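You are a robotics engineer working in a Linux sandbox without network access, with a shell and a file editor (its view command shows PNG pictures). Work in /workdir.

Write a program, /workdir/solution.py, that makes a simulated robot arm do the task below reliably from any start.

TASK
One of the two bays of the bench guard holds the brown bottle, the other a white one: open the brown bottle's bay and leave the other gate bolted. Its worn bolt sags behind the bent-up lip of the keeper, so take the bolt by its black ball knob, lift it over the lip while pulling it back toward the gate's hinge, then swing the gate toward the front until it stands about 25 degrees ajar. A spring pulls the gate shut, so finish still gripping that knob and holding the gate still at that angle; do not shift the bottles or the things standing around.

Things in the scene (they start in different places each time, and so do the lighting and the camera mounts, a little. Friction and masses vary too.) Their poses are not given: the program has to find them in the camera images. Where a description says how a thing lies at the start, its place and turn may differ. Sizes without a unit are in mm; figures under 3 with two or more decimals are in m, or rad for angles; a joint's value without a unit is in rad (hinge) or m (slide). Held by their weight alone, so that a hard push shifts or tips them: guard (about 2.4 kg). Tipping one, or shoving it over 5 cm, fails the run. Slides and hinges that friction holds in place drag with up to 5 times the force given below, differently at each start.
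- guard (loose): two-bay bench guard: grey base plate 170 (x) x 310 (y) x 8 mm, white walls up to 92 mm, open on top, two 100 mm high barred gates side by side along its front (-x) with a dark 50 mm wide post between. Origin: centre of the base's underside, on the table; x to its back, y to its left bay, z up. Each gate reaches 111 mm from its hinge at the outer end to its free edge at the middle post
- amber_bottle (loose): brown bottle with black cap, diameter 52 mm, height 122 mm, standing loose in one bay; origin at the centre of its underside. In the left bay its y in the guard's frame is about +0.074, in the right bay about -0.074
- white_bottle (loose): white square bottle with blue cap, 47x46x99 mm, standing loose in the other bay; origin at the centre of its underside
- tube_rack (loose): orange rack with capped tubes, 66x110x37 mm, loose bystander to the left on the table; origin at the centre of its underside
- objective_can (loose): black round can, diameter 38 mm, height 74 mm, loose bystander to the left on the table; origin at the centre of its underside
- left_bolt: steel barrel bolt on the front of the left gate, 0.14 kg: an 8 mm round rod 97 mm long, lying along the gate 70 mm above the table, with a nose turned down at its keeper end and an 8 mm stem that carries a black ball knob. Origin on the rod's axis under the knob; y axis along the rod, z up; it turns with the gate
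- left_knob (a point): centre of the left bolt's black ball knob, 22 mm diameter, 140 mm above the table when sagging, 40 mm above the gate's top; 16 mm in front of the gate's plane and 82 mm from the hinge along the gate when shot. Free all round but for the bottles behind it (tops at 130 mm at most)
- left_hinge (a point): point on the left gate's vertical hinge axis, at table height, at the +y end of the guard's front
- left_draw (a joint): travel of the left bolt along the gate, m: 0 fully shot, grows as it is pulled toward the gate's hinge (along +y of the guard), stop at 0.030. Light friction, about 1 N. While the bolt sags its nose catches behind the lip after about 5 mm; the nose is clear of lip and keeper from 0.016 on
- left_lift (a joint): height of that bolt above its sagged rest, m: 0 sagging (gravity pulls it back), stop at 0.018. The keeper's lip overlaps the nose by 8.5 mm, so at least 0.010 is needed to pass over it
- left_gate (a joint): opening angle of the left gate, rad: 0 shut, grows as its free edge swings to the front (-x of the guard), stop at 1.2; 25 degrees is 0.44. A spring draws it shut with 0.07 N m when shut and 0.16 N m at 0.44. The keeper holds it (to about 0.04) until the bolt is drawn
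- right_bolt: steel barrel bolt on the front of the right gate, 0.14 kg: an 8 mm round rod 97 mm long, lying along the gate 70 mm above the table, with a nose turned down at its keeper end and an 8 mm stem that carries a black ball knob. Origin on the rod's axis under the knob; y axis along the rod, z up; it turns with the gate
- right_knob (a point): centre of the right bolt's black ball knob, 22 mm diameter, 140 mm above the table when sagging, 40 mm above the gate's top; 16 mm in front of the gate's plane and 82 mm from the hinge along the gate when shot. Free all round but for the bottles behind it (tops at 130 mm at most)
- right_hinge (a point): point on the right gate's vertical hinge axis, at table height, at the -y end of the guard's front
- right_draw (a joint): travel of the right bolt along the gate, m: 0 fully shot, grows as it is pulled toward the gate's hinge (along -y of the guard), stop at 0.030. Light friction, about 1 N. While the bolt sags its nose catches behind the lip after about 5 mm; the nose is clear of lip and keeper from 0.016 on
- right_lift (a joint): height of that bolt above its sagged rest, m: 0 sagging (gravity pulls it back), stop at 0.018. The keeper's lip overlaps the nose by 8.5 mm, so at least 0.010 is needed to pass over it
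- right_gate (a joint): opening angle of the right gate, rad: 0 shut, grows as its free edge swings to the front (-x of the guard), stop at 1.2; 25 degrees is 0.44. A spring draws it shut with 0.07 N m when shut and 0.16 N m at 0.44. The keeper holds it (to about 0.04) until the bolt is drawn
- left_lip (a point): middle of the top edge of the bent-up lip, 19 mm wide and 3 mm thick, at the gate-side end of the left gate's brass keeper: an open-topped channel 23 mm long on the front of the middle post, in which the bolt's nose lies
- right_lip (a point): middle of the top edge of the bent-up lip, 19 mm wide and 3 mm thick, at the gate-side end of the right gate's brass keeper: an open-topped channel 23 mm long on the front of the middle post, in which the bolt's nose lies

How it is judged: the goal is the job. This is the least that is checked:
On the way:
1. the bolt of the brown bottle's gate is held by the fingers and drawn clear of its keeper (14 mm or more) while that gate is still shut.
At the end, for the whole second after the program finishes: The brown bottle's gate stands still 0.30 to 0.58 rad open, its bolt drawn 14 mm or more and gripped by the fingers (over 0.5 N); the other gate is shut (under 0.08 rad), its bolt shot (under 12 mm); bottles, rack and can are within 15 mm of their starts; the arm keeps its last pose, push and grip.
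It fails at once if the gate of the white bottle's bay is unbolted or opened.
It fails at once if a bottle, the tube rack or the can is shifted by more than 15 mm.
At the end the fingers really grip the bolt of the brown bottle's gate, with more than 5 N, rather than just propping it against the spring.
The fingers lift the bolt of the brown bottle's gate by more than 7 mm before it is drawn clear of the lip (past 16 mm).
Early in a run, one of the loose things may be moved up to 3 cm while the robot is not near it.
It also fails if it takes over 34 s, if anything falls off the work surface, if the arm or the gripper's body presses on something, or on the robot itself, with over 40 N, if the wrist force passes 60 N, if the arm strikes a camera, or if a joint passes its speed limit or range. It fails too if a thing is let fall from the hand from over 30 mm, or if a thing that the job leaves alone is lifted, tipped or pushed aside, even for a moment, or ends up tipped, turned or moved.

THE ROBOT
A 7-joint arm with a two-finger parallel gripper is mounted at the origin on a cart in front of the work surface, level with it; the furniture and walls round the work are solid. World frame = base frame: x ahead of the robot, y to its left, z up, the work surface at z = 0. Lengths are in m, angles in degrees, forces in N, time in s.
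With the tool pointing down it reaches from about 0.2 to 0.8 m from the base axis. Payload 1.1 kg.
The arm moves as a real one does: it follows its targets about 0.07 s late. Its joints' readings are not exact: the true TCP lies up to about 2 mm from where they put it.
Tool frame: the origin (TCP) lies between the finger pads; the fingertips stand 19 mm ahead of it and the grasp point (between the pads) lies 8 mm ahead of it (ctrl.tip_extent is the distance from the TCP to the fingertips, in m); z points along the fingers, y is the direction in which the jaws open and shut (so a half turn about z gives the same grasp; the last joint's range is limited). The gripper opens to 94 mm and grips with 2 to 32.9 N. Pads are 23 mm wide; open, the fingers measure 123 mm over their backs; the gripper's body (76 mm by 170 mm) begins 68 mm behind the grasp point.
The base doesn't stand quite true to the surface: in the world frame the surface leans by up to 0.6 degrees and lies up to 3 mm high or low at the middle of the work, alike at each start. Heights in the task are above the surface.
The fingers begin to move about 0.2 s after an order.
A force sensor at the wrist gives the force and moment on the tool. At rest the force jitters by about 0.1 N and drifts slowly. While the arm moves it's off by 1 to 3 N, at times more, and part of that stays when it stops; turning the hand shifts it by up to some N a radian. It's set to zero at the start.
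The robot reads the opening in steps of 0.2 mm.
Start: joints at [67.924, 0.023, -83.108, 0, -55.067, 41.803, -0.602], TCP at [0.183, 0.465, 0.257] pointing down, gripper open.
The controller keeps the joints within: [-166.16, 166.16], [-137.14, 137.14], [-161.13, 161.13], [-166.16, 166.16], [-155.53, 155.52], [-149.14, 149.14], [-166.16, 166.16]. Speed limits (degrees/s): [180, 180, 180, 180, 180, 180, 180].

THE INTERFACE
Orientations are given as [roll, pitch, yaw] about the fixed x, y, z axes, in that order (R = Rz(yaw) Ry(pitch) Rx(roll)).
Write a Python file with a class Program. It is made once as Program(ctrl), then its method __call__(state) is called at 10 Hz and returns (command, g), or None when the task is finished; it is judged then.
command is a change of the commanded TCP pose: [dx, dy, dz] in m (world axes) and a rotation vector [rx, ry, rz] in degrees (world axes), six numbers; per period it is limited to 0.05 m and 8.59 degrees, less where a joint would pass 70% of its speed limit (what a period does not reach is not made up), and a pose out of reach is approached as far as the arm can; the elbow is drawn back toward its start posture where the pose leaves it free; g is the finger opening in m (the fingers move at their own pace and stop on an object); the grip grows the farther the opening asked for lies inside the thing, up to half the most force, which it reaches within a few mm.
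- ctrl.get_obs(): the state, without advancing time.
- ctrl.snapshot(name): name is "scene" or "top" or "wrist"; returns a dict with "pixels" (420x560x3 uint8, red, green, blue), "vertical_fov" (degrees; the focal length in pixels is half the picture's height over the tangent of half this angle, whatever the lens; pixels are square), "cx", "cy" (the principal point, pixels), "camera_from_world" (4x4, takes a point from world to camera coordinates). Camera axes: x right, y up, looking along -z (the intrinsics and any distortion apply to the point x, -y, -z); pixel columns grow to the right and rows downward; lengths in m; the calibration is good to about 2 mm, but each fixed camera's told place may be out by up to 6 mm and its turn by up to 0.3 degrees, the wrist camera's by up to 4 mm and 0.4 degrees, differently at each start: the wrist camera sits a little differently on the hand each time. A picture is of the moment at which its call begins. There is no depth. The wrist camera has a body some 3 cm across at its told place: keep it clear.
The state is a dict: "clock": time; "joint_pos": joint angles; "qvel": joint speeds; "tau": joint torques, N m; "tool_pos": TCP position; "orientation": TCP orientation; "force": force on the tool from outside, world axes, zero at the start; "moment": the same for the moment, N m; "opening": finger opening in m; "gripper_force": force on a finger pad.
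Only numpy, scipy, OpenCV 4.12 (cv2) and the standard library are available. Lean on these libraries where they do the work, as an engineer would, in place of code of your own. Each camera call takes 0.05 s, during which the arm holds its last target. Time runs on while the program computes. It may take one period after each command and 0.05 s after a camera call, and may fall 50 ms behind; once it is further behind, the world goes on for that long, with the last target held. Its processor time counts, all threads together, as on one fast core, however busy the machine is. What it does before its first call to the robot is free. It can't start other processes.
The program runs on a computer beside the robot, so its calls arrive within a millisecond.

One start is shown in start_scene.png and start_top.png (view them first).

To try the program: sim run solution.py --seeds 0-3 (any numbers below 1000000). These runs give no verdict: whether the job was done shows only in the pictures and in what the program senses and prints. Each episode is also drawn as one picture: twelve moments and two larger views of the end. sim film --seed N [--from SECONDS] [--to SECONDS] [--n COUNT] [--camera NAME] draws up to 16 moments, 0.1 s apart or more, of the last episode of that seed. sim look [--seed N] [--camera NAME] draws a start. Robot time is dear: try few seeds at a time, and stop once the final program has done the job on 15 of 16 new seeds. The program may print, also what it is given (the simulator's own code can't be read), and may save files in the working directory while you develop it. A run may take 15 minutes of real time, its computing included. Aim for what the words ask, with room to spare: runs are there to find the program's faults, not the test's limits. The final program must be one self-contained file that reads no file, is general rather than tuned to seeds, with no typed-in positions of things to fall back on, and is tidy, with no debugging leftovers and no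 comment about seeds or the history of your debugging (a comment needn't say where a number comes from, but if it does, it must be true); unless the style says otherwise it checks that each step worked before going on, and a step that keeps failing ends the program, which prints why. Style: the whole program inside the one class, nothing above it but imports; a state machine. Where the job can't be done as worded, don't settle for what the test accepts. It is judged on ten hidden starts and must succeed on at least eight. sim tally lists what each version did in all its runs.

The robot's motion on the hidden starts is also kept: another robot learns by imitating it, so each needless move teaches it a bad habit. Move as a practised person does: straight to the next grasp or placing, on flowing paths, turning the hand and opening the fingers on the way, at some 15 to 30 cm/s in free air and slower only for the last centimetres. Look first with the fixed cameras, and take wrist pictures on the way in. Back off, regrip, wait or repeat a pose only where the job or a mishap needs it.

View /workdir/start_scene.png

View /workdir/start_top.png

```bash
cd /workdir; ls -la; sim --help; sim run --help; sim look --help; sim film --help; python3 -c "import cv2,scipy,numpy;print(cv2.__version__,scipy.__version__,numpy.__version__)"; nproc
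```

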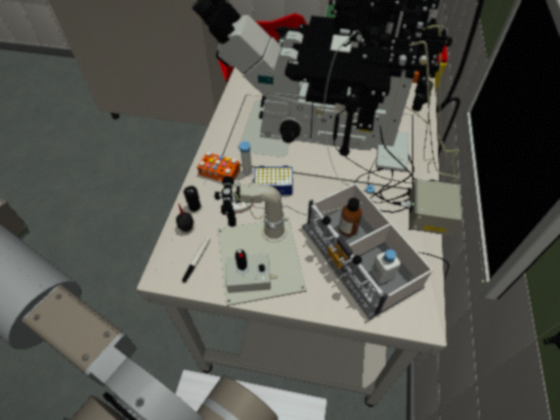

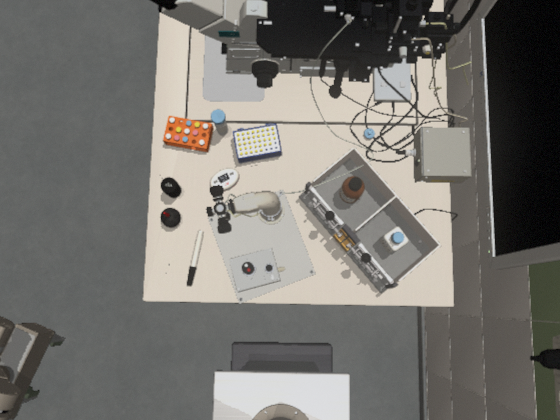

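```text
total 660
drwxr-xr-x  3 agent agent   4096 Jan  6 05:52 .
drwxr-xr-x 23 root  root    4096 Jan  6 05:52 ..
drwxr-xr-x  2 agent agent   4096 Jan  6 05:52 pics
-rw-r--r--  1 agent agent 319955 Jan  1  1970 start_scene.png
-rw-r--r--  1 agent agent 336916 Jan  1  1970 start_top.png
usage: sim [-h] {run,look,film,tally} ...

positional arguments:
  {run,look,film,tally}

options:
  -h, --help            show this help message and exit
usage: sim run [-h] [--seeds SEEDS] [--film] program

positional arguments:
  program

options:
  -h, --help     show this help message and exit
  --seeds SEEDS
  --film
usage: sim look [-h] [--seed SEED] [--camera CAMERA]

options:
  -h, --help       show this help message and exit
  --seed SEED
  --camera CAMERA
usage: sim film [-h] [--seed SEED] [--from START] [--to STOP] [--n N]
                [--camera CAMERA]

options:
  -h, --help       show this help message and exit
  --seed SEED
  --from START
  --to STOP
  --n N
  --camera CAMERA
4.12.0 1.16.1 2.3.5
4
```

```bash
cd /workdir; ls pics; for s in 0 1 2 3 4 5; do sim look --seed $s --camera top; done; sim look --seed 0 --camera wrist; sim look --seed 0; sim tally; ls pics
```

```text
picture: /workdir/pics/look_1.png
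picture: /workdir/pics/look_2.png
picture: /workdir/pics/look_3.png
picture: /workdir/pics/look_4.png
picture: /workdir/pics/look_5.png
picture: /workdir/pics/look_6.png
picture: /workdir/pics/look_7.png
picture: /workdir/pics/look_8.png
no runs yet
look_1.png
look_2.png
look_3.png
look_4.png
look_5.png
look_6.png
look_7.png
look_8.png
```

```bash
cd /workdir; python3 -c "
import cv2,numpy as np
im=[cv2.imread(f'pics/look_{i}.png') for i in range(1,9)]
print([i.shape for i in im])
cv2.imwrite('m.png',np.vstack([np.hstack(im[0:3]),np.hstack(im[3:6])]))
"
```

View /workdir/m.png

View /workdir/pics/look_7.png

```text
[(420, 560, 3), (420, 560, 3), (420, 560, 3), (420, 560, 3), (420, 560, 3), (420, 560, 3), (420, 560, 3), (420, 560, 3)]
```

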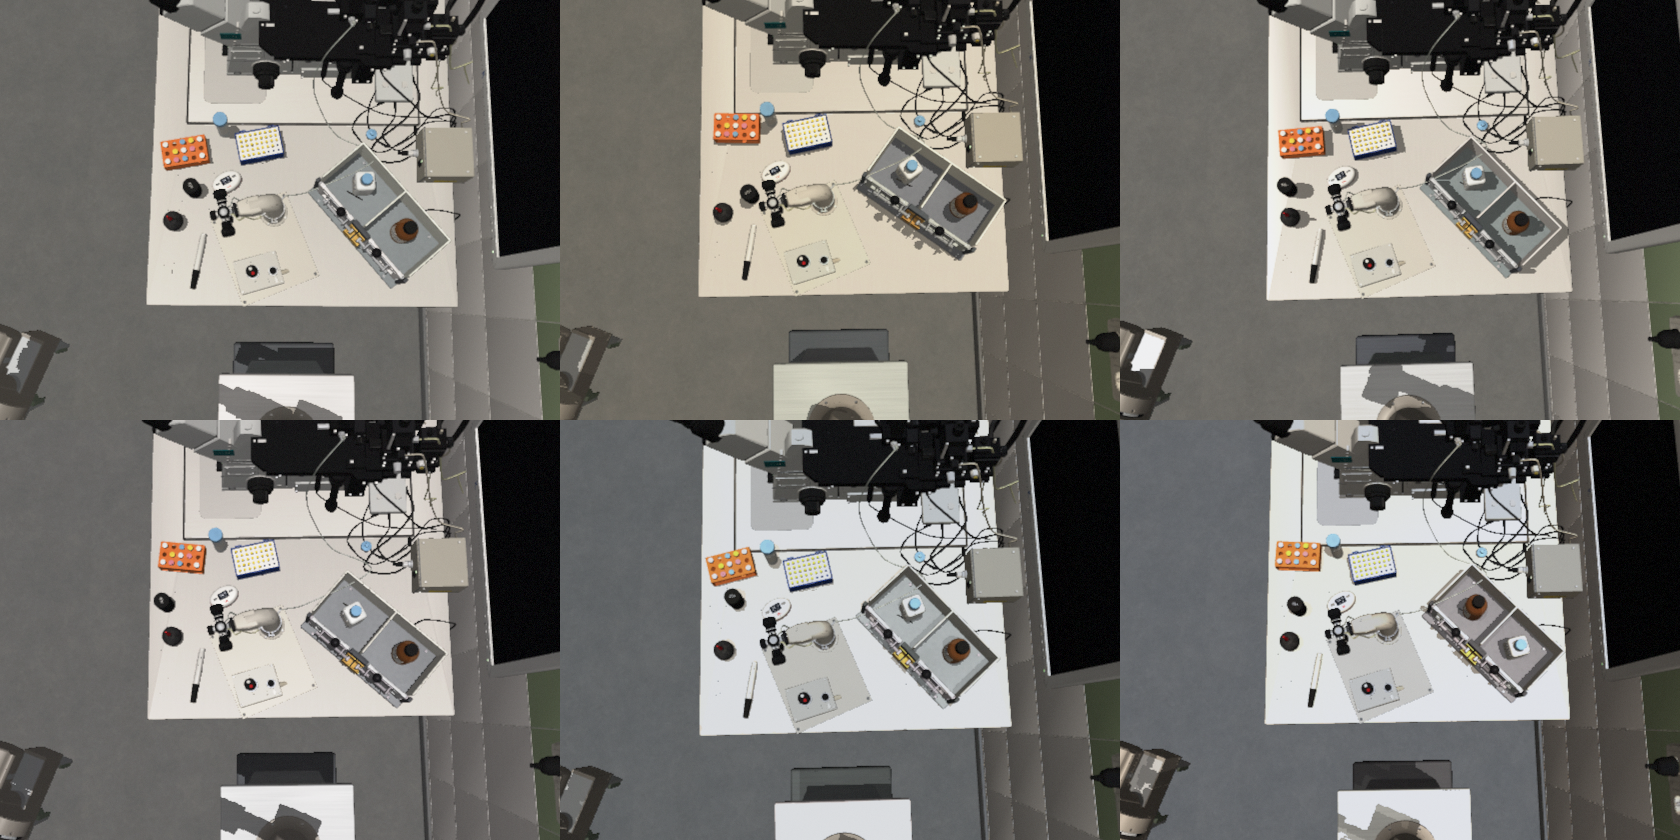

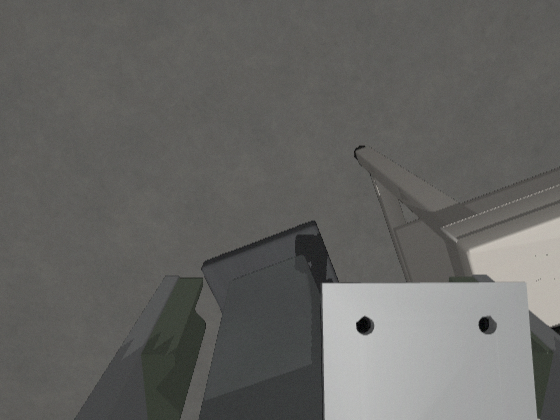

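```bash
cd /workdir; mkdir -p data; cat > probe0.py <<'E'
import numpy as np, pickle, time
class Program:
    def __init__(s, ctrl):
        s.c=ctrl
    def __call__(s, st):
        d={n:s.c.snapshot(n) for n in ('top','scene','wrist')}
        d['state']=st
        np.set_printoptions(precision=4,suppress=True)
        print(st, s.c.tip_extent, [a for a in dir(s.c) if a[0]!='_'])
        for n in ('top','scene','wrist'):
            print(n,{k:v for k,v in d[n].items() if k!='pixels'}); print(np.linalg.inv(d[n]['camera_from_world']))
        pickle.dump(d,open('data/p0_%d.pkl'%int(time.time()*1000%1e9),'wb'))
        return None
E
sim run probe0.py --seeds 0-1; ls data pics
```

```text
seed 0: ran (1.45 s)
  peaks (forces smoothed over 0.04 s; joint_speed as a share of its limit): {'wrist_N': 0.03, 'joint_speed': 0.0}
  printed:
    {'clock': 0.0, 'joint_pos': array([ 67.9236,   0.0559, -83.1647,   0.0055, -55.0797,  41.8012,
            -0.6003]), 'qvel': array([-0.1357, -0.0591, -0.0737, -0.0042,  0.0015,  0.179 ,  0.02  ]), 'tau': array([ -0.0541, -20.4494,  20.5621,  -0.4431,   1.3422,  -0.001 ,
             0.008 ]), 'tool_pos': array([0.1829, 0.4649, 0.2567]), 'orientation': array([ 179.9935,   -0.1015, -111.4755]), 'force': array([0., 0., 0.]), 'moment': array([-0.0025, -0.0016, -0.0038]), 'gripper_force': 0.0, 'opening': 0.09405} 0.019 ['PlanningError', 'get_obs', 'snapshot', 'tip_extent']
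    top {'vertical_fov': 40.142838827908506, 'cx': 279.11931464110415, 'cy': 201.17351156318142, 'camera_from_world': array([[ 0.0026, -1.    , -0.0023,  0.0178],
           [ 0.9868,  0.0022,  0.1618, -0.56  ],
           [-0.1618, -0.0027,  0.9868, -1.3309],
           [ 0.    ,  0.    ,  0.    ,  1.    ]])}
    [[ 0.0026  0.9868 -0.1618  0.3372]
     [-1.      0.0022 -0.0027  0.0154]
     [-0.0023  0.1618  0.9868  1.404 ]
     [ 0.      0.      0.      1.    ]]
    scene {'vertical_fov': 54.103718669846536, 'cx': 282.0929251602624, 'cy': 206.8412374366166, 'camera_from_world': array([[ 0.1476, -0.9887, -0.0254, -0.0859],
           [ 0.8087,  0.1059,  0.5786, -0.4795],
           [-0.5694, -0.1059,  0.8152, -0.7911],
           [ 0.    ,  0.    ,  0.    ,  1.    ]])}
    [[ 0.1476  0.8087 -0.5694 -0.05  ]
     [-0.9887  0.1059 -0.1059 -0.1179]
     [-0.0254  0.5786  0.8152  0.9202]
     [ 0.      0.      0.      1.    ]]
    wrist {'vertical_fov': 51.88760141561809, 'cx': 275.54443588281123, 'cy': 215.9622099224501, 'camera_from_world': array([[ 0.9309, -0.3653,  0.0006,  0.0166],
           [ 0.3502,  0.8922, -0.2852, -0.4409],
           [ 0.1037,  0.2657,  0.9585, -0.5383],
           [ 0.    ,  0.    ,  0.    ,  1.    ]])}
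    [[ 0.9309  0.3502  0.1037  0.1947]
     [-0.3653  0.8922  0.2657  0.5425]
     [ 0.0006 -0.2852  0.9585  0.3902]
     [ 0.      0.      0.      1.    ]]
seed 1: ran (1.45 s)
  peaks (forces smoothed over 0.04 s; joint_speed as a share of its limit): {'wrist_N': 0.03, 'joint_speed': 0.0}
  printed:
    {'clock': 0.0, 'joint_pos': array([ 67.9244,   0.0566, -83.1659,   0.0047, -55.0795,  41.8034,
            -0.602 ]), 'qvel': array([-0.1167, -0.0109,  0.174 ,  0.1081,  0.0178,  0.0805,  0.0572]), 'tau': array([ -0.053 , -20.4407,  20.5663,  -0.4328,   1.3499,   0.0023,
             0.0079]), 'tool_pos': array([0.1828, 0.4649, 0.2567]), 'orientation': array([ 179.9943,   -0.1054, -111.473 ]), 'force': array([0., 0., 0.]), 'moment': array([ 0.0038, -0.0086,  0.0025]), 'gripper_force': 0.0, 'opening': 0.09405} 0.019 ['PlanningError', 'get_obs', 'snapshot', 'tip_extent']
    top {'vertical_fov': 40.142838827908506, 'cx': 279.11931464110415, 'cy': 201.17351156318142, 'camera_from_world': array([[-0.0191, -0.9998, -0.0005,  0.0119],
           [ 0.9903, -0.019 ,  0.1375, -0.5261],
           [-0.1375,  0.0021,  0.9905, -1.3399],
           [ 0.    ,  0.    ,  0.    ,  1.    ]])}
    [[-0.0191  0.9903 -0.1375  0.337 ]
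     [-0.9998 -0.019   0.0021  0.0048]
     [-0.0005  0.1375  0.9905  1.3995]
     [ 0.      0.      0.      1.    ]]
    scene {'vertical_fov': 54.103718669846536, 'cx': 282.0929251602624, 'cy': 206.8412374366166, 'camera_from_world': array([[ 0.1803, -0.9836, -0.0091, -0.0833],
           [ 0.793 ,  0.1399,  0.5929, -0.5065],
           [-0.5819, -0.1142,  0.8052, -0.7742],
           [ 0.    ,  0.    ,  0.    ,  1.    ]])}
    [[ 0.1803  0.793  -0.5819 -0.0338]
     [-0.9836  0.1399 -0.1142 -0.0995]
     [-0.0091  0.5929  0.8052  0.9229]
     [ 0.      0.      0.      1.    ]]
    wrist {'vertical_fov': 51.88760141561809, 'cx': 275.54443588281123, 'cy': 215.9622099224501, 'camera_from_world': array([[ 0.9309, -0.3653,  0.0006,  0.0166],
           [ 0.3502,  0.8922, -0.2852, -0.4409],
           [ 0.1037,  0.2657,  0.9585, -0.5383],
           [ 0.    ,  0.    ,  0.    ,  1.    ]])}
    [[ 0.9309  0.3502  0.1037  0.1947]
     [-0.3653  0.8922  0.2657  0.5425]
     [ 0.0006 -0.2852  0.9585  0.3902]
     [ 0.      0.      0.      1.    ]]
2 run
data:
p0_214835547.pkl
p0_214835699.pkl

pics:
look_1.png
look_2.png
look_3.png
look_4.png
look_5.png
look_6.png
look_7.png
look_8.png
```

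```bash
cd /workdir; cat > rect.py <<'E'
import cv2,numpy as np,pickle,glob
def proj(s,P):
    T=np.array(s['camera_from_world']);q=P@T[:3,:3].T+T[:3,3]
    f=210/np.tan(np.radians(s['vertical_fov']/2))
    return np.stack([s['cx']+f*q[...,0]/-q[...,2],s['cy']+f*q[...,1]/q[...,2]],-1)
def rect(s,z,x0=.25,x1=.85,y0=-.45,y1=.15,res=.0007):
    xs=np.arange(x1,x0,-res);ys=np.arange(y1,y0,-res)
    X,Y=np.meshgrid(xs,ys,indexing='ij');uv=proj(s,np.stack([X,Y,0*X+z],-1)).astype('f4')
    return cv2.remap(s['pixels'],uv[...,0],uv[...,1],cv2.INTER_CUBIC)
E
python3 -c "
from rect import *
fs=sorted(glob.glob('data/p0*'))
o=[]
for f in fs:
    d=pickle.load(open(f,'rb'))
    o.append(np.hstack([rect(d['top'],.14),rect(d['scene'],.14)]))
cv2.imwrite('m.png',np.vstack(o)[...,::-1])
"
```

View /workdir/m.png

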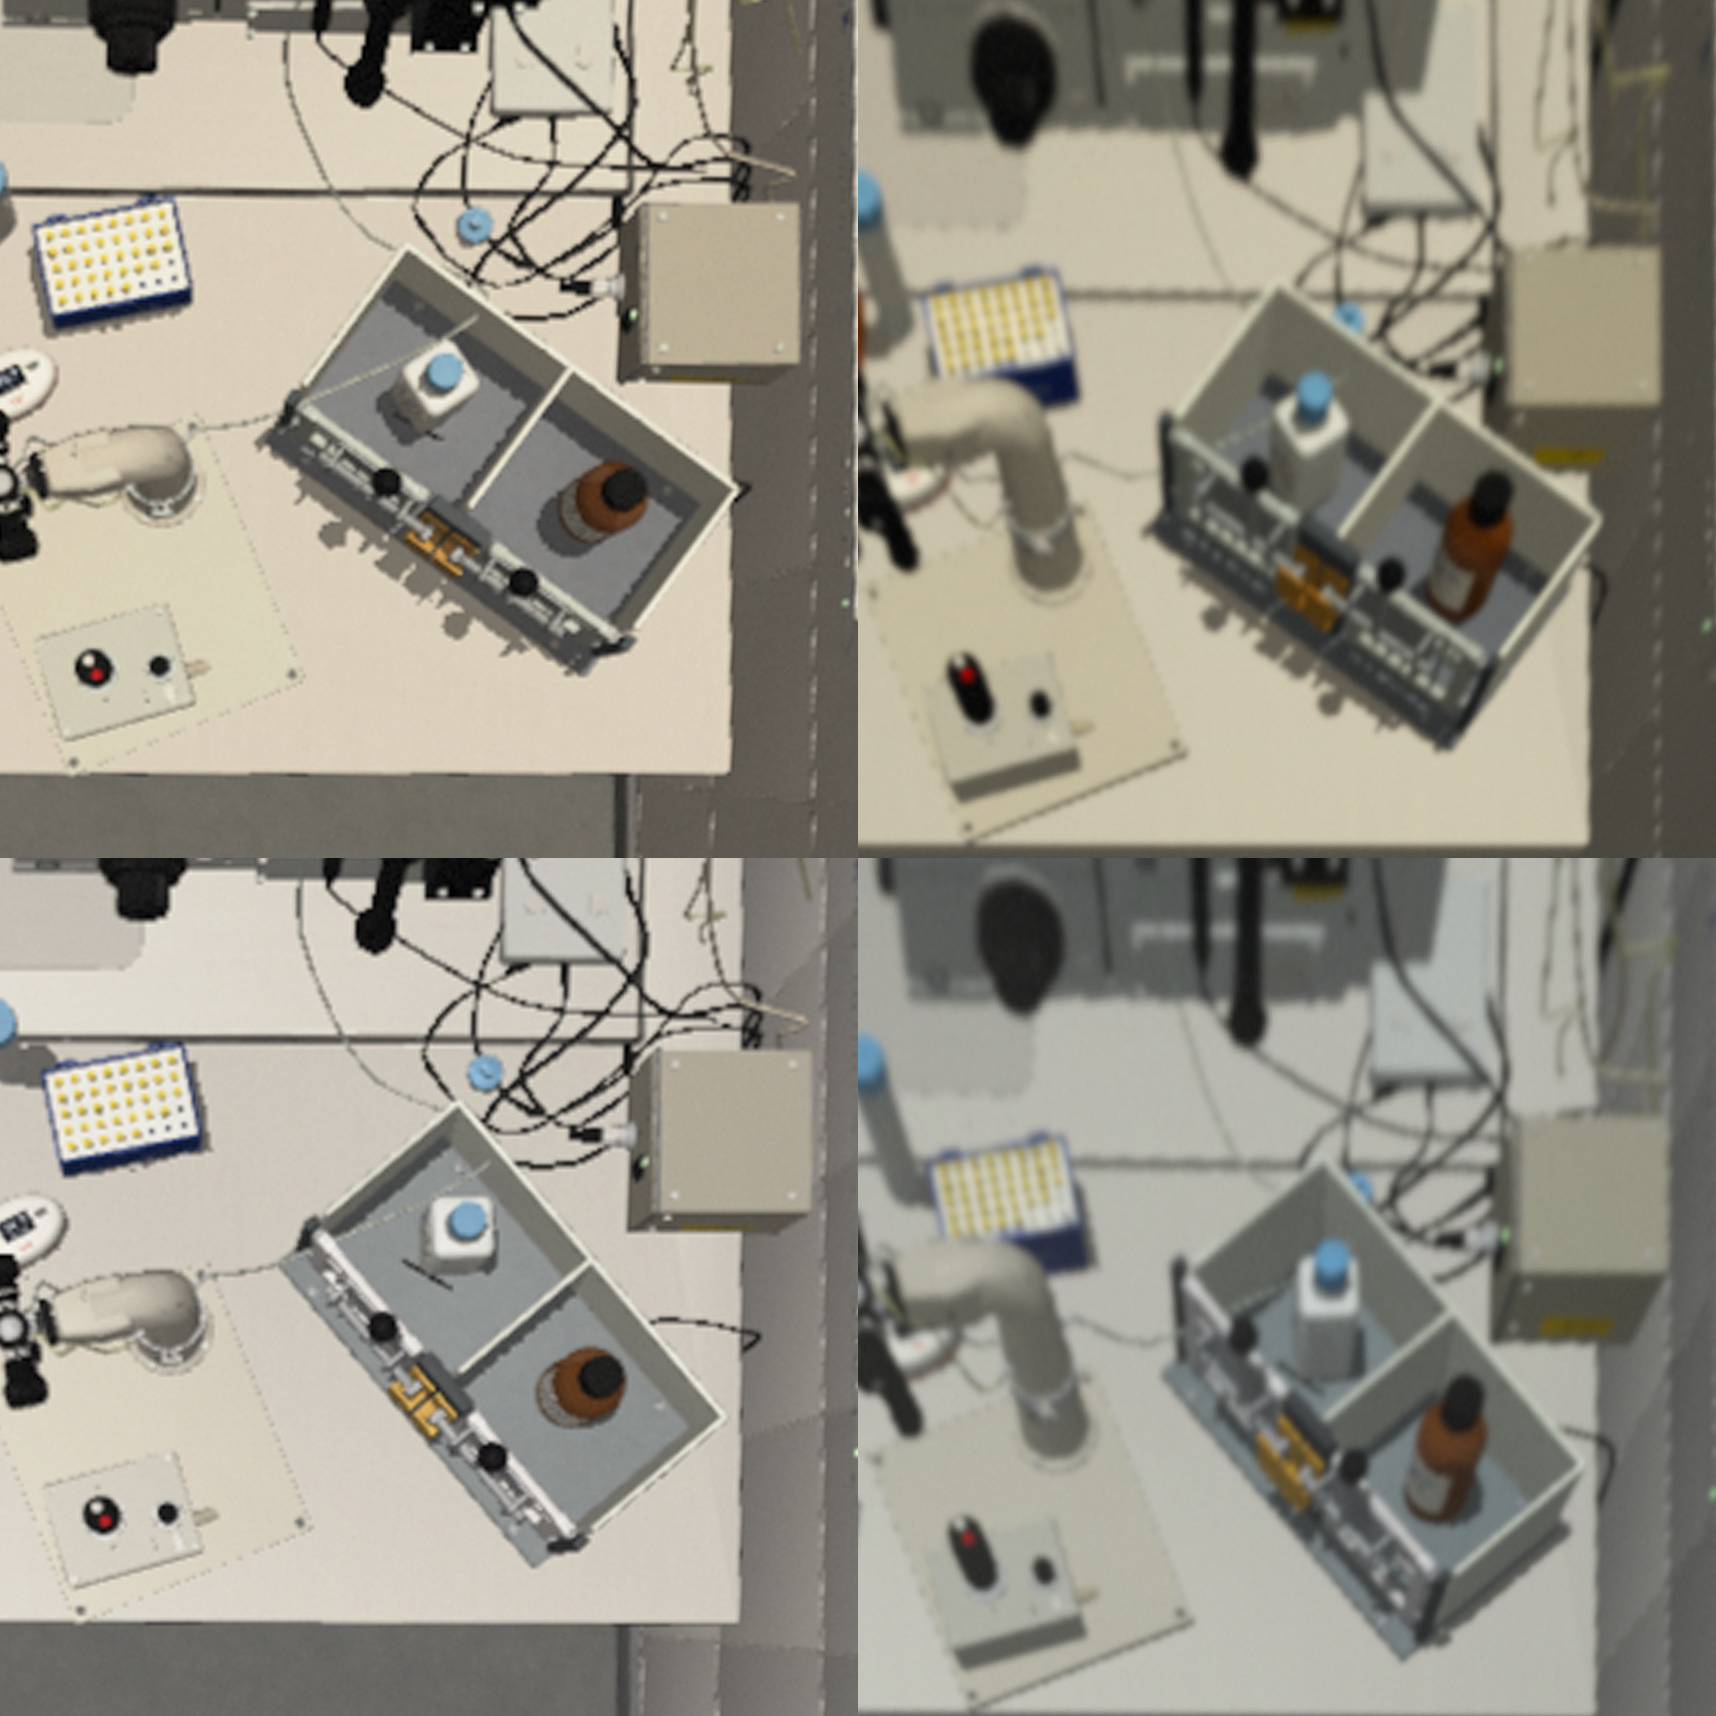

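```bash
cd /workdir; mkdir -p looks; time (for s in $(seq 0 47); do p=$(sim look --seed $s --camera top | awk '{print $2}'); mv $p looks/top_$s.png; done)
python3 -c "
from rect import *
fs=sorted(glob.glob('data/p0*'))
for f in fs:
  d=pickle.load(open(f,'rb'))
  print([np.abs(d['top']['pixels'][...,::-1].astype(int)-cv2.imread(f'looks/top_{s}.png')).mean() for s in (0,1)])
o=[np.hstack([rect(d['top'],z,.35,.7,-.1,.25,.001),rect(d['scene'],z,.35,.7,-.1,.25,.001)]) for z in (.12,.16,.2,.24)]
cv2.imwrite('m.png',np.vstack(o)[...,::-1])
im=[cv2.imread(f'looks/top_{s}.png')[110:320,270:480] for s in range(48)]
cv2.imwrite('m2.png',np.vstack([np.hstack(im[i:i+8]) for i in range(0,48,8)]))
"
```

View /workdir/m.png

View /workdir/m2.png

```text
[np.float64(29.68892290249433), np.float64(0.0)]
[np.float64(0.0), np.float64(29.68892290249433)]

real	2m28.002s
user	0m2.034s
sys	0m0.653s
```

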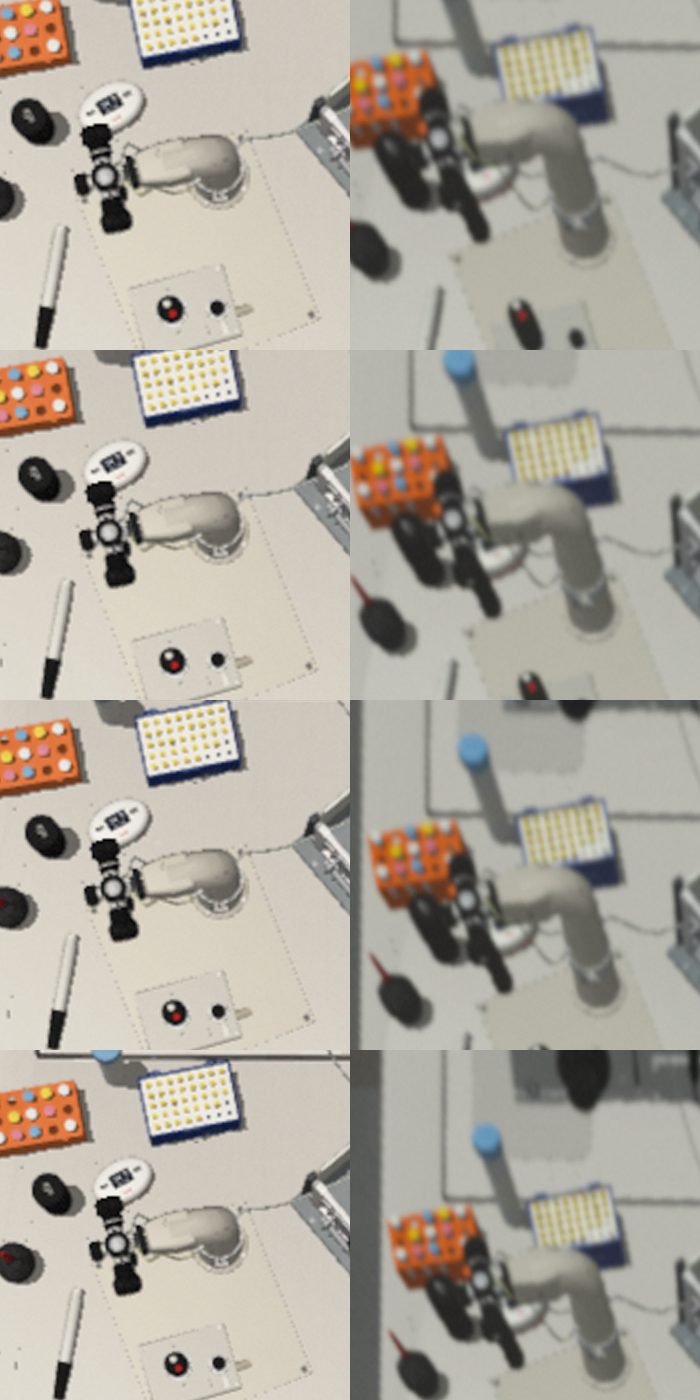

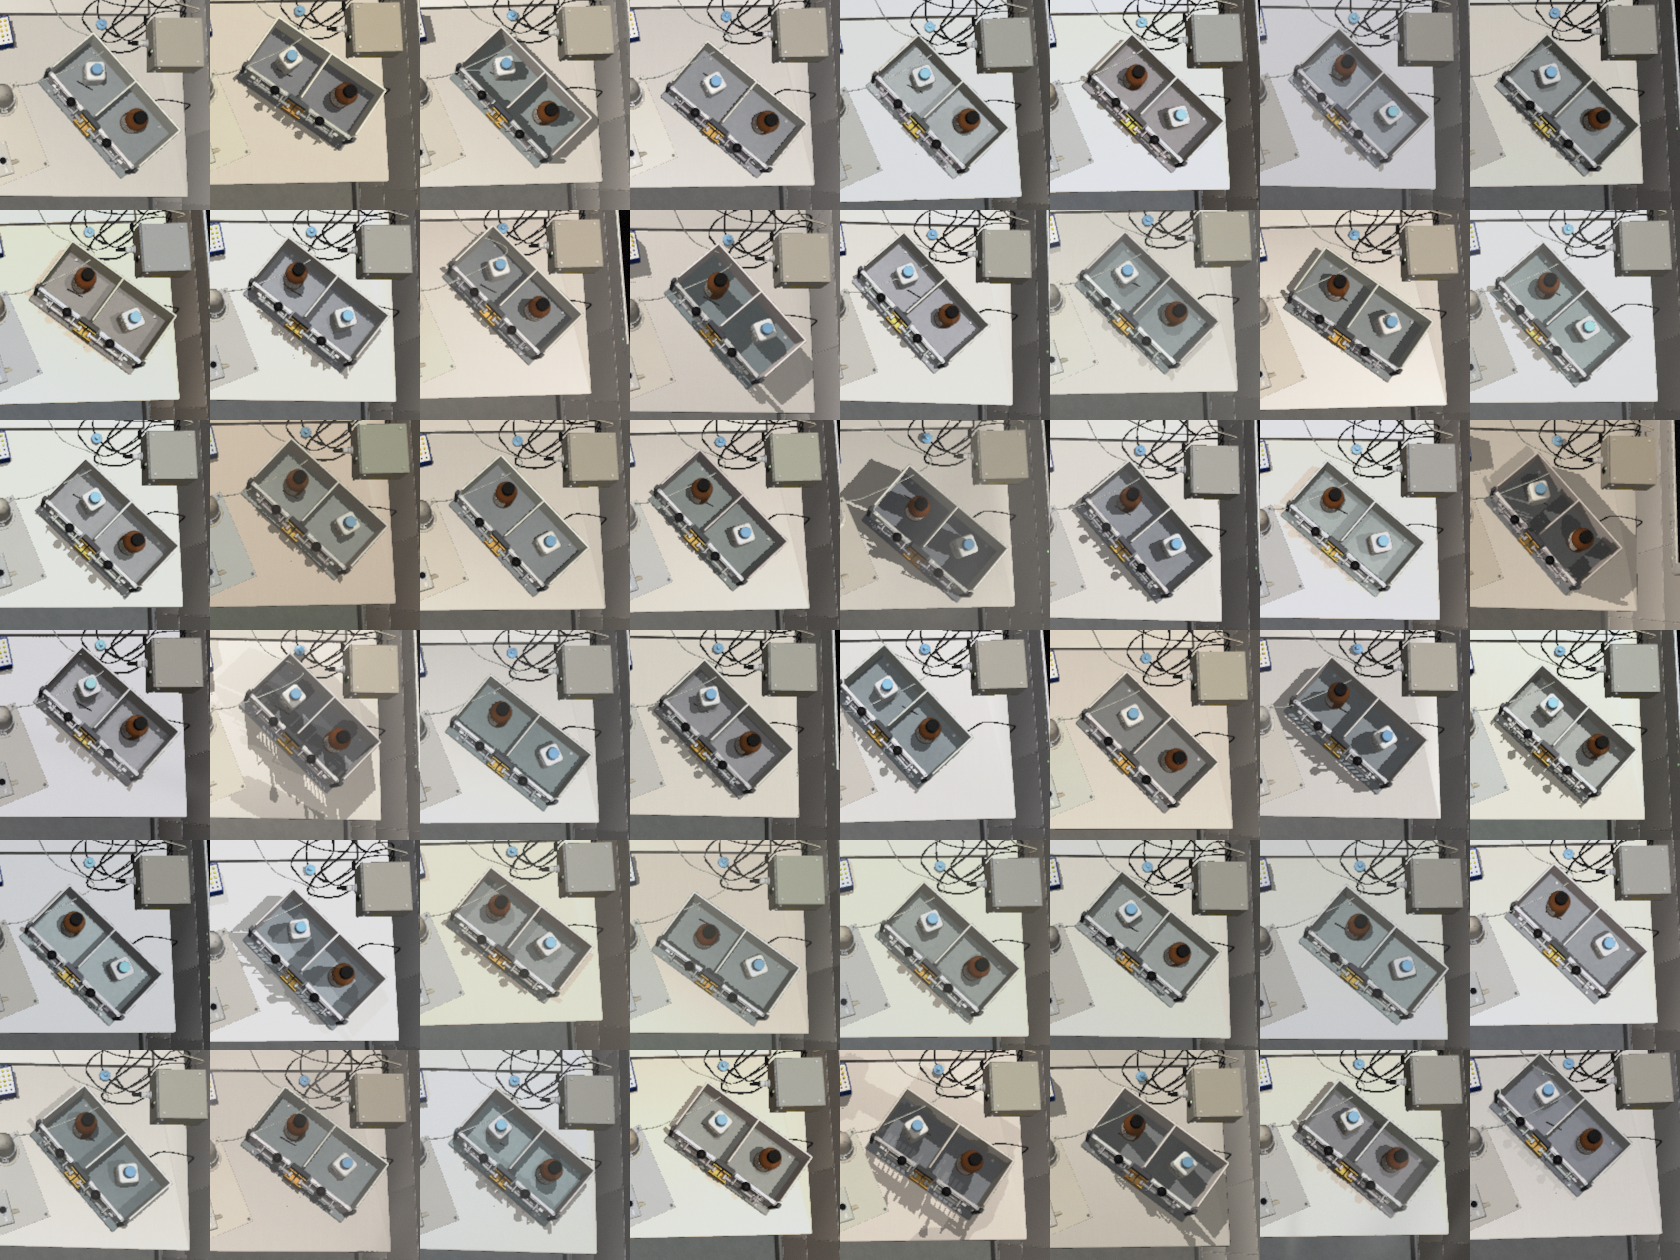

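```bash
cd /workdir; python3 -c "
import cv2,numpy as np
im=[cv2.resize(cv2.imread(f'looks/top_{s}.png')[140:300,285:455],None,fx=3.4,fy=3.4,interpolation=cv2.INTER_CUBIC) for s in (20,23,25,44,30,17)]
cv2.imwrite('m.png',np.vstack([np.hstack(im[:3]),np.hstack(im[3:])]))
"
```

View /workdir/m.png

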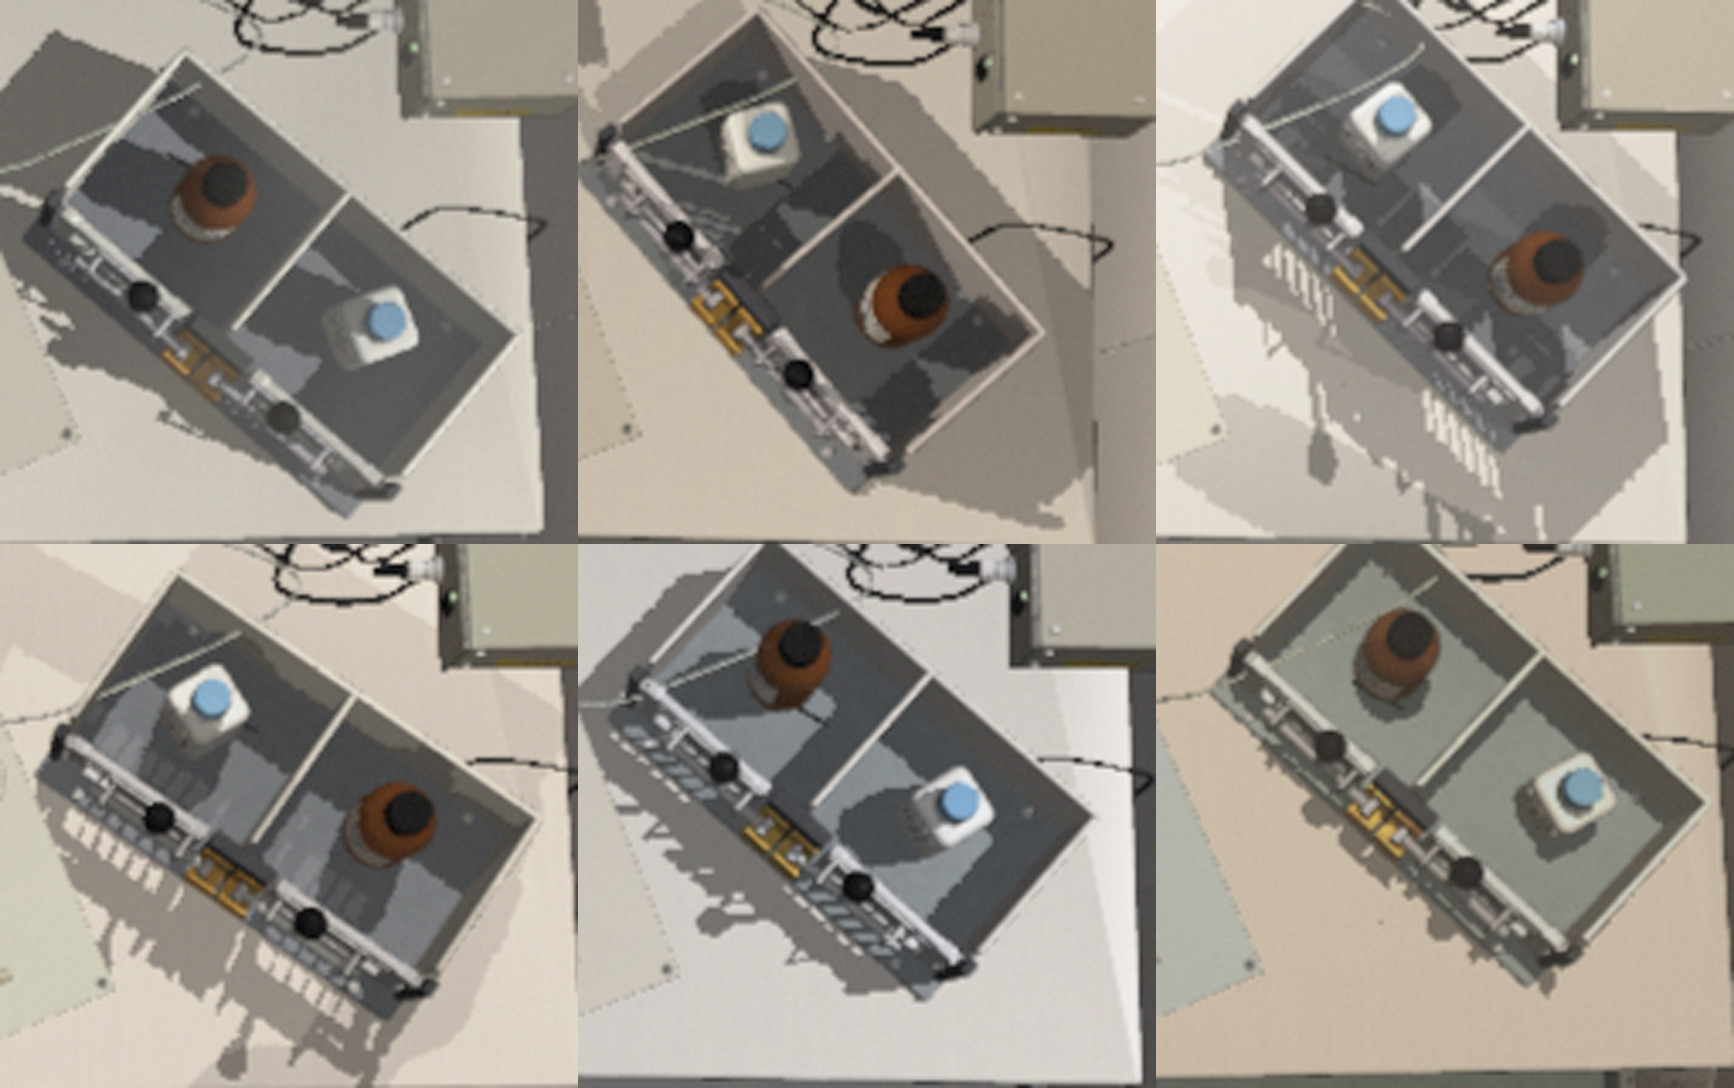

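```bash
cd /workdir; cat > solution.py <<'E'
import itertools

import cv2
import numpy as np
from scipy.optimize import least_squares
from scipy.spatial.transform import Rotation


class Program:
    """Unbolts the gate of the brown bottle's bay and holds it ajar by its knob.

    States: survey -> approach -> grip -> unbolt -> swing -> hold.
    Lengths are in m, angles in rad, forces in N, times in s.
    """

    PERIOD = 0.1
    UP = np.array([0.0, 0.0, 1.0])

    # The guard.
    KNOB_RADIUS = 0.011
    KNOB_HEIGHT = 0.140
    KNOB_SPACING = 0.118
    KNOB_TO_HINGE = 0.082
    KNOB_TO_GATE = 0.016
    KEEPER_HEIGHT = 0.070
    BOTTLE_BEHIND_KNOBS = 0.085
    BOTTLE_ASIDE = 0.074
    BOTTLE_SHOULDER = 0.095

    # The motion.
    REACH = 0.8
    GRASP_AHEAD_OF_TCP = 0.008
    TRAVEL_SPEED = 0.28
    TRAVEL_RAMP = 0.8
    DESCENT_TIME = 1.9
    DESCENT_OVERLAP = 1.0
    APPROACH_OPENING = 0.050
    LIFT = 0.014
    DRAW = 0.022
    GATE_ANGLE = np.radians(25.0)

    def __init__(self, ctrl):
        cv2.setNumThreads(1)
        self.ctrl = ctrl
        self.enter(self.survey)

    def __call__(self, state):
        self.ticks += 1
        return self.stage(state)

    def enter(self, stage):
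        self.stage = stage
        self.ticks = 0

    def give_up(self, reason):
        print(f"Stopped in '{self.stage.__name__}': {reason}")

    # ---------------------------------------------------------------- vision

    @staticmethod
    def camera_model(shot):
        """Intrinsics and extrinsics of a snapshot in OpenCV's axes."""
        focal = shot["pixels"].shape[0] / 2 / np.tan(np.radians(shot["vertical_fov"]) / 2)
        intrinsics = np.array([[focal, 0, shot["cx"]], [0, focal, shot["cy"]], [0, 0, 1]])
        return intrinsics, np.diag([1, -1, -1]) @ np.asarray(shot["camera_from_world"])[:3]

    def plan_view(self, shot, centre, height, half_width, step):
        """The picture on a level plane: columns run along x, rows along y. Also its corner."""
        corner = np.asarray(centre[:2]) - half_width
        plane = np.array([[step, 0, corner[0]], [0, step, corner[1]], [0, 0, height], [0, 0, 1]])
        intrinsics, extrinsics = self.camera_model(shot)
        size = round(2 * half_width / step) + 1
        view = cv2.warpPerspective(shot["pixels"], intrinsics @ extrinsics @ plane, (size, size),
                                   flags=cv2.INTER_LINEAR | cv2.WARP_INVERSE_MAP)
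        return view, corner

    def knob_candidates(self, shot, centre, half_width):
        """Dark discs of a knob's size at knob height, as (position, likeness), best first."""
        step = 0.002
        view, corner = self.plan_view(shot, centre, self.KNOB_HEIGHT, half_width, step)
        shade = np.log(view.max(axis=2).astype(np.float32) + 10)
        radius = self.KNOB_RADIUS / step
        margin = round(1.5 * radius)
        distance = np.hypot(*np.mgrid[-margin:margin + 1, -margin:margin + 1])
        template = np.clip(distance - radius + 0.5, 0, 1).astype(np.float32)
        likeness = cv2.matchTemplate(shade, template, cv2.TM_CCOEFF_NORMED)
        peaks = (likeness == cv2.dilate(likeness, np.ones((9, 9)))) & (likeness > 0.5)
        found = [(np.append(corner + step * (np.array([col, row]) + margin), self.KNOB_HEIGHT),
                  likeness[row, col]) for row, col in np.argwhere(peaks)]
        return sorted(found, key=lambda item: -item[1])[:80]

    def colour_area(self, shot, centre, height, half_width, low, high):
        """Area in cm2 that lies within an HSV range, in a square on a level plane."""
        step = 0.002
        view, _ = self.plan_view(shot, centre, height, half_width, step)
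        mask = cv2.inRange(cv2.cvtColor(view, cv2.COLOR_RGB2HSV), low, high)
        return cv2.countNonZero(mask) * (100 * step) ** 2

    def find_guard(self, shot):
        """The knobs (left, right) and the brown bottle's side (+1 left, -1 right), or None.

        The guard is a pair of knobs with brass between them and, behind them, brown glass in
        one bay and a blue cap in the other.
        """
        best, best_likeness = None, 0.0
        candidates = self.knob_candidates(shot, (self.REACH / 2, 0.0), 0.6 * self.REACH)
        for (left, left_likeness), (right, right_likeness) in itertools.permutations(candidates, 2):
            likeness = left_likeness + right_likeness
            if likeness <= best_likeness or abs(np.linalg.norm(left - right) - self.KNOB_SPACING) > 0.008:
                continue
            middle = (left + right) / 2
            back, along = self.guard_axes(left, right)
            if self.colour_area(shot, middle, self.KEEPER_HEIGHT, 0.028, (10, 90, 70), (35, 255, 255)) < 1.5:
                continue
            for side in (1, -1):
                bays = middle + self.BOTTLE_BEHIND_KNOBS * back
                aside = side * self.BOTTLE_ASIDE * along
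                brown = self.colour_area(shot, bays + aside, self.BOTTLE_SHOULDER, 0.05, (3, 100, 35), (19, 255, 220))
                blue = self.colour_area(shot, bays - aside, self.BOTTLE_SHOULDER, 0.05, (85, 45, 130), (112, 255, 255))
                if brown > 5 and blue > 1.5:
                    best, best_likeness = (np.array([left, right]), side), likeness
        return best

    def guard_axes(self, left, right):
        """The guard's x axis (to its back) and y axis (to its left bay)."""
        along = (left - right) * (1, 1, 0)
        along /= np.linalg.norm(along)
        return np.cross(along, self.UP), along
E
cat > t_top.py <<'E'
import pickle,glob,cv2,numpy as np,time,sys
from solution import Program
Program.survey=getattr(Program,'survey',None)
p=Program(None)
d=pickle.load(open(sorted(glob.glob('data/p0*'))[0],'rb'))['top']
o=[]
for f in sorted(glob.glob('looks/top_*.png'),key=lambda f:int(f[10:-4])):
    sh=dict(d,pixels=cv2.imread(f)[...,::-1].copy())
    t=time.time();g=p.find_guard(sh);t=time.time()-t
    if g is None: print(f,None);continue
    k,side=g;c=p.knob_candidates(sh,(.4,0),.48)
    lk=[[(i,round(float(l),2)) for i,(q,l) in enumerate(c) if np.allclose(q,kk)] for kk in k]
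    b,a=p.guard_axes(*k);m=k.mean(0)
    ar=[p.colour_area(sh,m,.07,.028,(10,90,70),(35,255,255))]+[p.colour_area(sh,m+.085*b+s*side*.074*a,.095,.05,*r) for r in (((3,100,35),(19,255,220)),((85,45,130),(112,255,255))) for s in (1,-1)]
    print(f,side,m[:2].round(3),round(np.degrees(np.arctan2(b[1],b[0]))),round(np.linalg.norm(k[0]-k[1]),4),lk,len(c),np.round(ar,1),round(t,3))
E
python3 t_top.py
```

```text
looks/top_0.png -1 [ 0.44 -0.17] -50 0.1193 [[(1, 0.89)], [(0, 0.9)]] 80 [10.4 12.8  0.   0.   5.1] 0.04
looks/top_1.png -1 [ 0.477 -0.168] -36 0.1188 [[(0, 0.85)], [(1, 0.85)]] 80 [10.  13.3  0.   0.   4.6] 0.019
looks/top_2.png -1 [ 0.458 -0.154] -48 0.1189 [[(0, 0.84)], [(1, 0.83)]] 80 [ 9.8 13.3  0.   0.   4.9] 0.029
looks/top_3.png -1 [ 0.422 -0.162] -42 0.1189 [[(0, 0.82)], [(1, 0.79)]] 67 [10.2 12.3  0.   0.   4.9] 0.026
looks/top_4.png -1 [ 0.437 -0.144] -48 0.1204 [[(1, 0.86)], [(0, 0.86)]] 68 [ 9.8 13.1  0.   0.   5.2] 0.024
looks/top_5.png 1 [ 0.443 -0.161] -45 0.116 [[(0, 0.82)], [(1, 0.79)]] 78 [ 9.1 14.1  0.   0.   4.7] 0.02
looks/top_6.png None
looks/top_7.png -1 [ 0.435 -0.148] -47 0.1175 [[(0, 0.83)], [(1, 0.81)]] 74 [ 8.7 12.9  0.   0.   5. ] 0.021
looks/top_8.png 1 [ 0.45  -0.169] -39 0.1153 [[(0, 0.86)], [(1, 0.84)]] 80 [10.  13.9  0.   0.   4.8] 0.028
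looks/top_9.png 1 [ 0.459 -0.173] -41 0.1191 [[(0, 0.82)], [(1, 0.82)]] 80 [ 9.1 12.2  0.   0.   5. ] 0.029
looks/top_10.png -1 [ 0.487 -0.136] -47 0.1175 [[(0, 0.81)], [(1, 0.81)]] 67 [ 9.4 12.   0.   0.   4.6] 0.03
looks/top_11.png 1 [ 0.441 -0.16 ] -50 0.1178 [[(0, 0.87)], [(1, 0.83)]] 80 [ 9.6 15.2  0.   0.   5.2] 0.048
looks/top_12.png -1 [ 0.473 -0.105] -49 0.1191 [[(0, 0.85)], [(1, 0.84)]] 71 [ 9.  12.4  0.   0.   4.9] 0.025
looks/top_13.png -1 [ 0.464 -0.143] -46 0.123 [[(2, 0.77)], [(1, 0.77)]] 60 [9.2 8.3 0.  0.  5.2] 0.022
looks/top_14.png 1 [ 0.434 -0.155] -36 0.1216 [[(0, 0.86)], [(1, 0.84)]] 67 [10.8 13.2  0.   0.   5. ] 0.028
looks/top_15.png 1 [ 0.446 -0.125] -50 0.1206 [[(0, 0.79)], [(2, 0.79)]] 61 [6.9 5.6 0.  0.  4.8] 0.026
looks/top_16.png -1 [ 0.431 -0.169] -45 0.116 [[(1, 0.8)], [(0, 0.82)]] 71 [ 9.4 12.4  0.   0.   4.8] 0.034
looks/top_17.png 1 [ 0.472 -0.165] -44 0.1202 [[(2, 0.76)], [(1, 0.79)]] 60 [ 9.5 10.4  0.   0.   4.2] 0.022
looks/top_18.png 1 [ 0.442 -0.146] -49 0.1163 [[(1, 0.88)], [(0, 0.88)]] 74 [ 9.9 12.8  0.   0.   4.5] 0.033
looks/top_19.png 1 [ 0.453 -0.122] -49 0.1148 [[(0, 0.81)], [(1, 0.81)]] 72 [ 9.8 12.8  0.   0.   4.8] 0.029
looks/top_20.png 1 [ 0.412 -0.144] -42 0.1189 [[(1, 0.79)], [(3, 0.72)]] 72 [4.  9.4 0.  0.  4.4] 0.03
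looks/top_21.png 1 [ 0.429 -0.137] -51 0.1165 [[(2, 0.8)], [(0, 0.82)]] 66 [8.3 9.3 0.  0.  4.9] 0.022
looks/top_22.png 1 [ 0.427 -0.14 ] -43 0.1146 [[(1, 0.88)], [(0, 0.88)]] 80 [ 8.8 12.4  0.   0.   5. ] 0.021
looks/top_23.png -1 [ 0.447 -0.112] -51 0.1153 [[(0, 0.85)], [(1, 0.83)]] 80 [ 9.6 13.9  0.   0.   4.6] 0.025
looks/top_24.png -1 [ 0.479 -0.171] -44 0.1188 [[(1, 0.81)], [(2, 0.76)]] 80 [ 7.3 13.6  0.   0.   4.7] 0.021
looks/top_25.png -1 [ 0.466 -0.156] -46 0.116 [[(0, 0.81)], [(3, 0.74)]] 80 [ 7.8 10.5  0.   0.   4.8] 0.024
looks/top_26.png 1 [ 0.417 -0.152] -40 0.1206 [[(1, 0.82)], [(0, 0.85)]] 62 [8.  8.9 0.  0.  5.2] 0.027
looks/top_27.png -1 [ 0.455 -0.137] -48 0.1161 [[(0, 0.82)], [(1, 0.82)]] 66 [ 8.4 12.4  0.   0.   4.6] 0.038
looks/top_28.png -1 [ 0.489 -0.063] -49 0.1191 [[(0, 0.83)], [(1, 0.83)]] 80 [ 8.4 12.2  0.   0.   5. ] 0.03
looks/top_29.png -1 [ 0.423 -0.144] -47 0.1175 [[(1, 0.83)], [(0, 0.84)]] 74 [10.  12.8  0.   0.   4.5] 0.021
looks/top_30.png 1 [ 0.46  -0.146] -44 0.116 [[(1, 0.86)], [(0, 0.86)]] 78 [ 7.8 14.   0.   0.   4.7] 0.027
looks/top_31.png -1 [ 0.441 -0.146] -44 0.1174 [[(1, 0.83)], [(0, 0.83)]] 80 [ 8.2 13.2  0.   0.   4.6] 0.023
looks/top_32.png 1 [ 0.416 -0.13 ] -46 0.116 [[(0, 0.83)], [(1, 0.83)]] 70 [ 8.  11.7  0.   0.   4.9] 0.03
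looks/top_33.png -1 [ 0.405 -0.16 ] -47 0.1175 [[(1, 0.86)], [(0, 0.88)]] 76 [ 8.2 12.2  0.   0.   5. ] 0.019
looks/top_34.png 1 [ 0.453 -0.157] -41 0.1191 [[(2, 0.74)], [(1, 0.75)]] 58 [7.4 5.6 0.  0.  4.9] 0.022
looks/top_35.png None
looks/top_36.png -1 [ 0.423 -0.168] -44 0.1174 [[(1, 0.81)], [(0, 0.84)]] 75 [7.7 9.5 0.  0.  4.7] 0.024
looks/top_37.png -1 [ 0.449 -0.153] -42 0.1161 [[(1, 0.84)], [(0, 0.85)]] 80 [ 9.6 12.8  0.   0.   4.9] 0.021
looks/top_38.png 1 [ 0.411 -0.185] -42 0.1218 [[(1, 0.85)], [(0, 0.85)]] 80 [7.9 8.3 0.  0.  5.2] 0.025
looks/top_39.png 1 [ 0.464 -0.167] -46 0.1174 [[(1, 0.87)], [(0, 0.87)]] 74 [ 9.  13.9  0.   0.   5.1] 0.031
looks/top_40.png 1 [ 0.436 -0.145] -51 0.1181 [[(0, 0.81)], [(1, 0.8)]] 80 [8.9 9.3 0.  0.  5.3] 0.022
looks/top_41.png 1 [ 0.434 -0.17 ] -40 0.1193 [[(1, 0.77)], [(2, 0.74)]] 79 [8.8 8.3 0.  0.  4.6] 0.023
looks/top_42.png 1 [0.625 0.182] 39 0.1181 [[(26, 0.59)], [(25, 0.6)]] 68 [ 4.3 27.8  0.   1.6  8.3] 0.052
looks/top_43.png -1 [ 0.444 -0.18 ] -37 0.12 [[(0, 0.82)], [(2, 0.79)]] 72 [11.  13.   0.   0.   4.7] 0.034
looks/top_44.png -1 [ 0.431 -0.159] -37 0.1172 [[(1, 0.87)], [(0, 0.89)]] 80 [ 8.9 13.8  0.   0.   4.6] 0.023
looks/top_45.png 1 [ 0.433 -0.172] -39 0.1181 [[(1, 0.83)], [(0, 0.84)]] 80 [10.1 13.1  0.   0.   4.8] 0.021
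looks/top_46.png -1 [ 0.449 -0.171] -41 0.1191 [[(0, 0.81)], [(3, 0.75)]] 66 [10.1  9.8  0.   0.   5. ] 0.034
looks/top_47.png -1 [ 0.511 -0.129] -48 0.1161 [[(1, 0.85)], [(0, 0.88)]] 67 [10.4 12.5  0.   0.   5.2] 0.025
```

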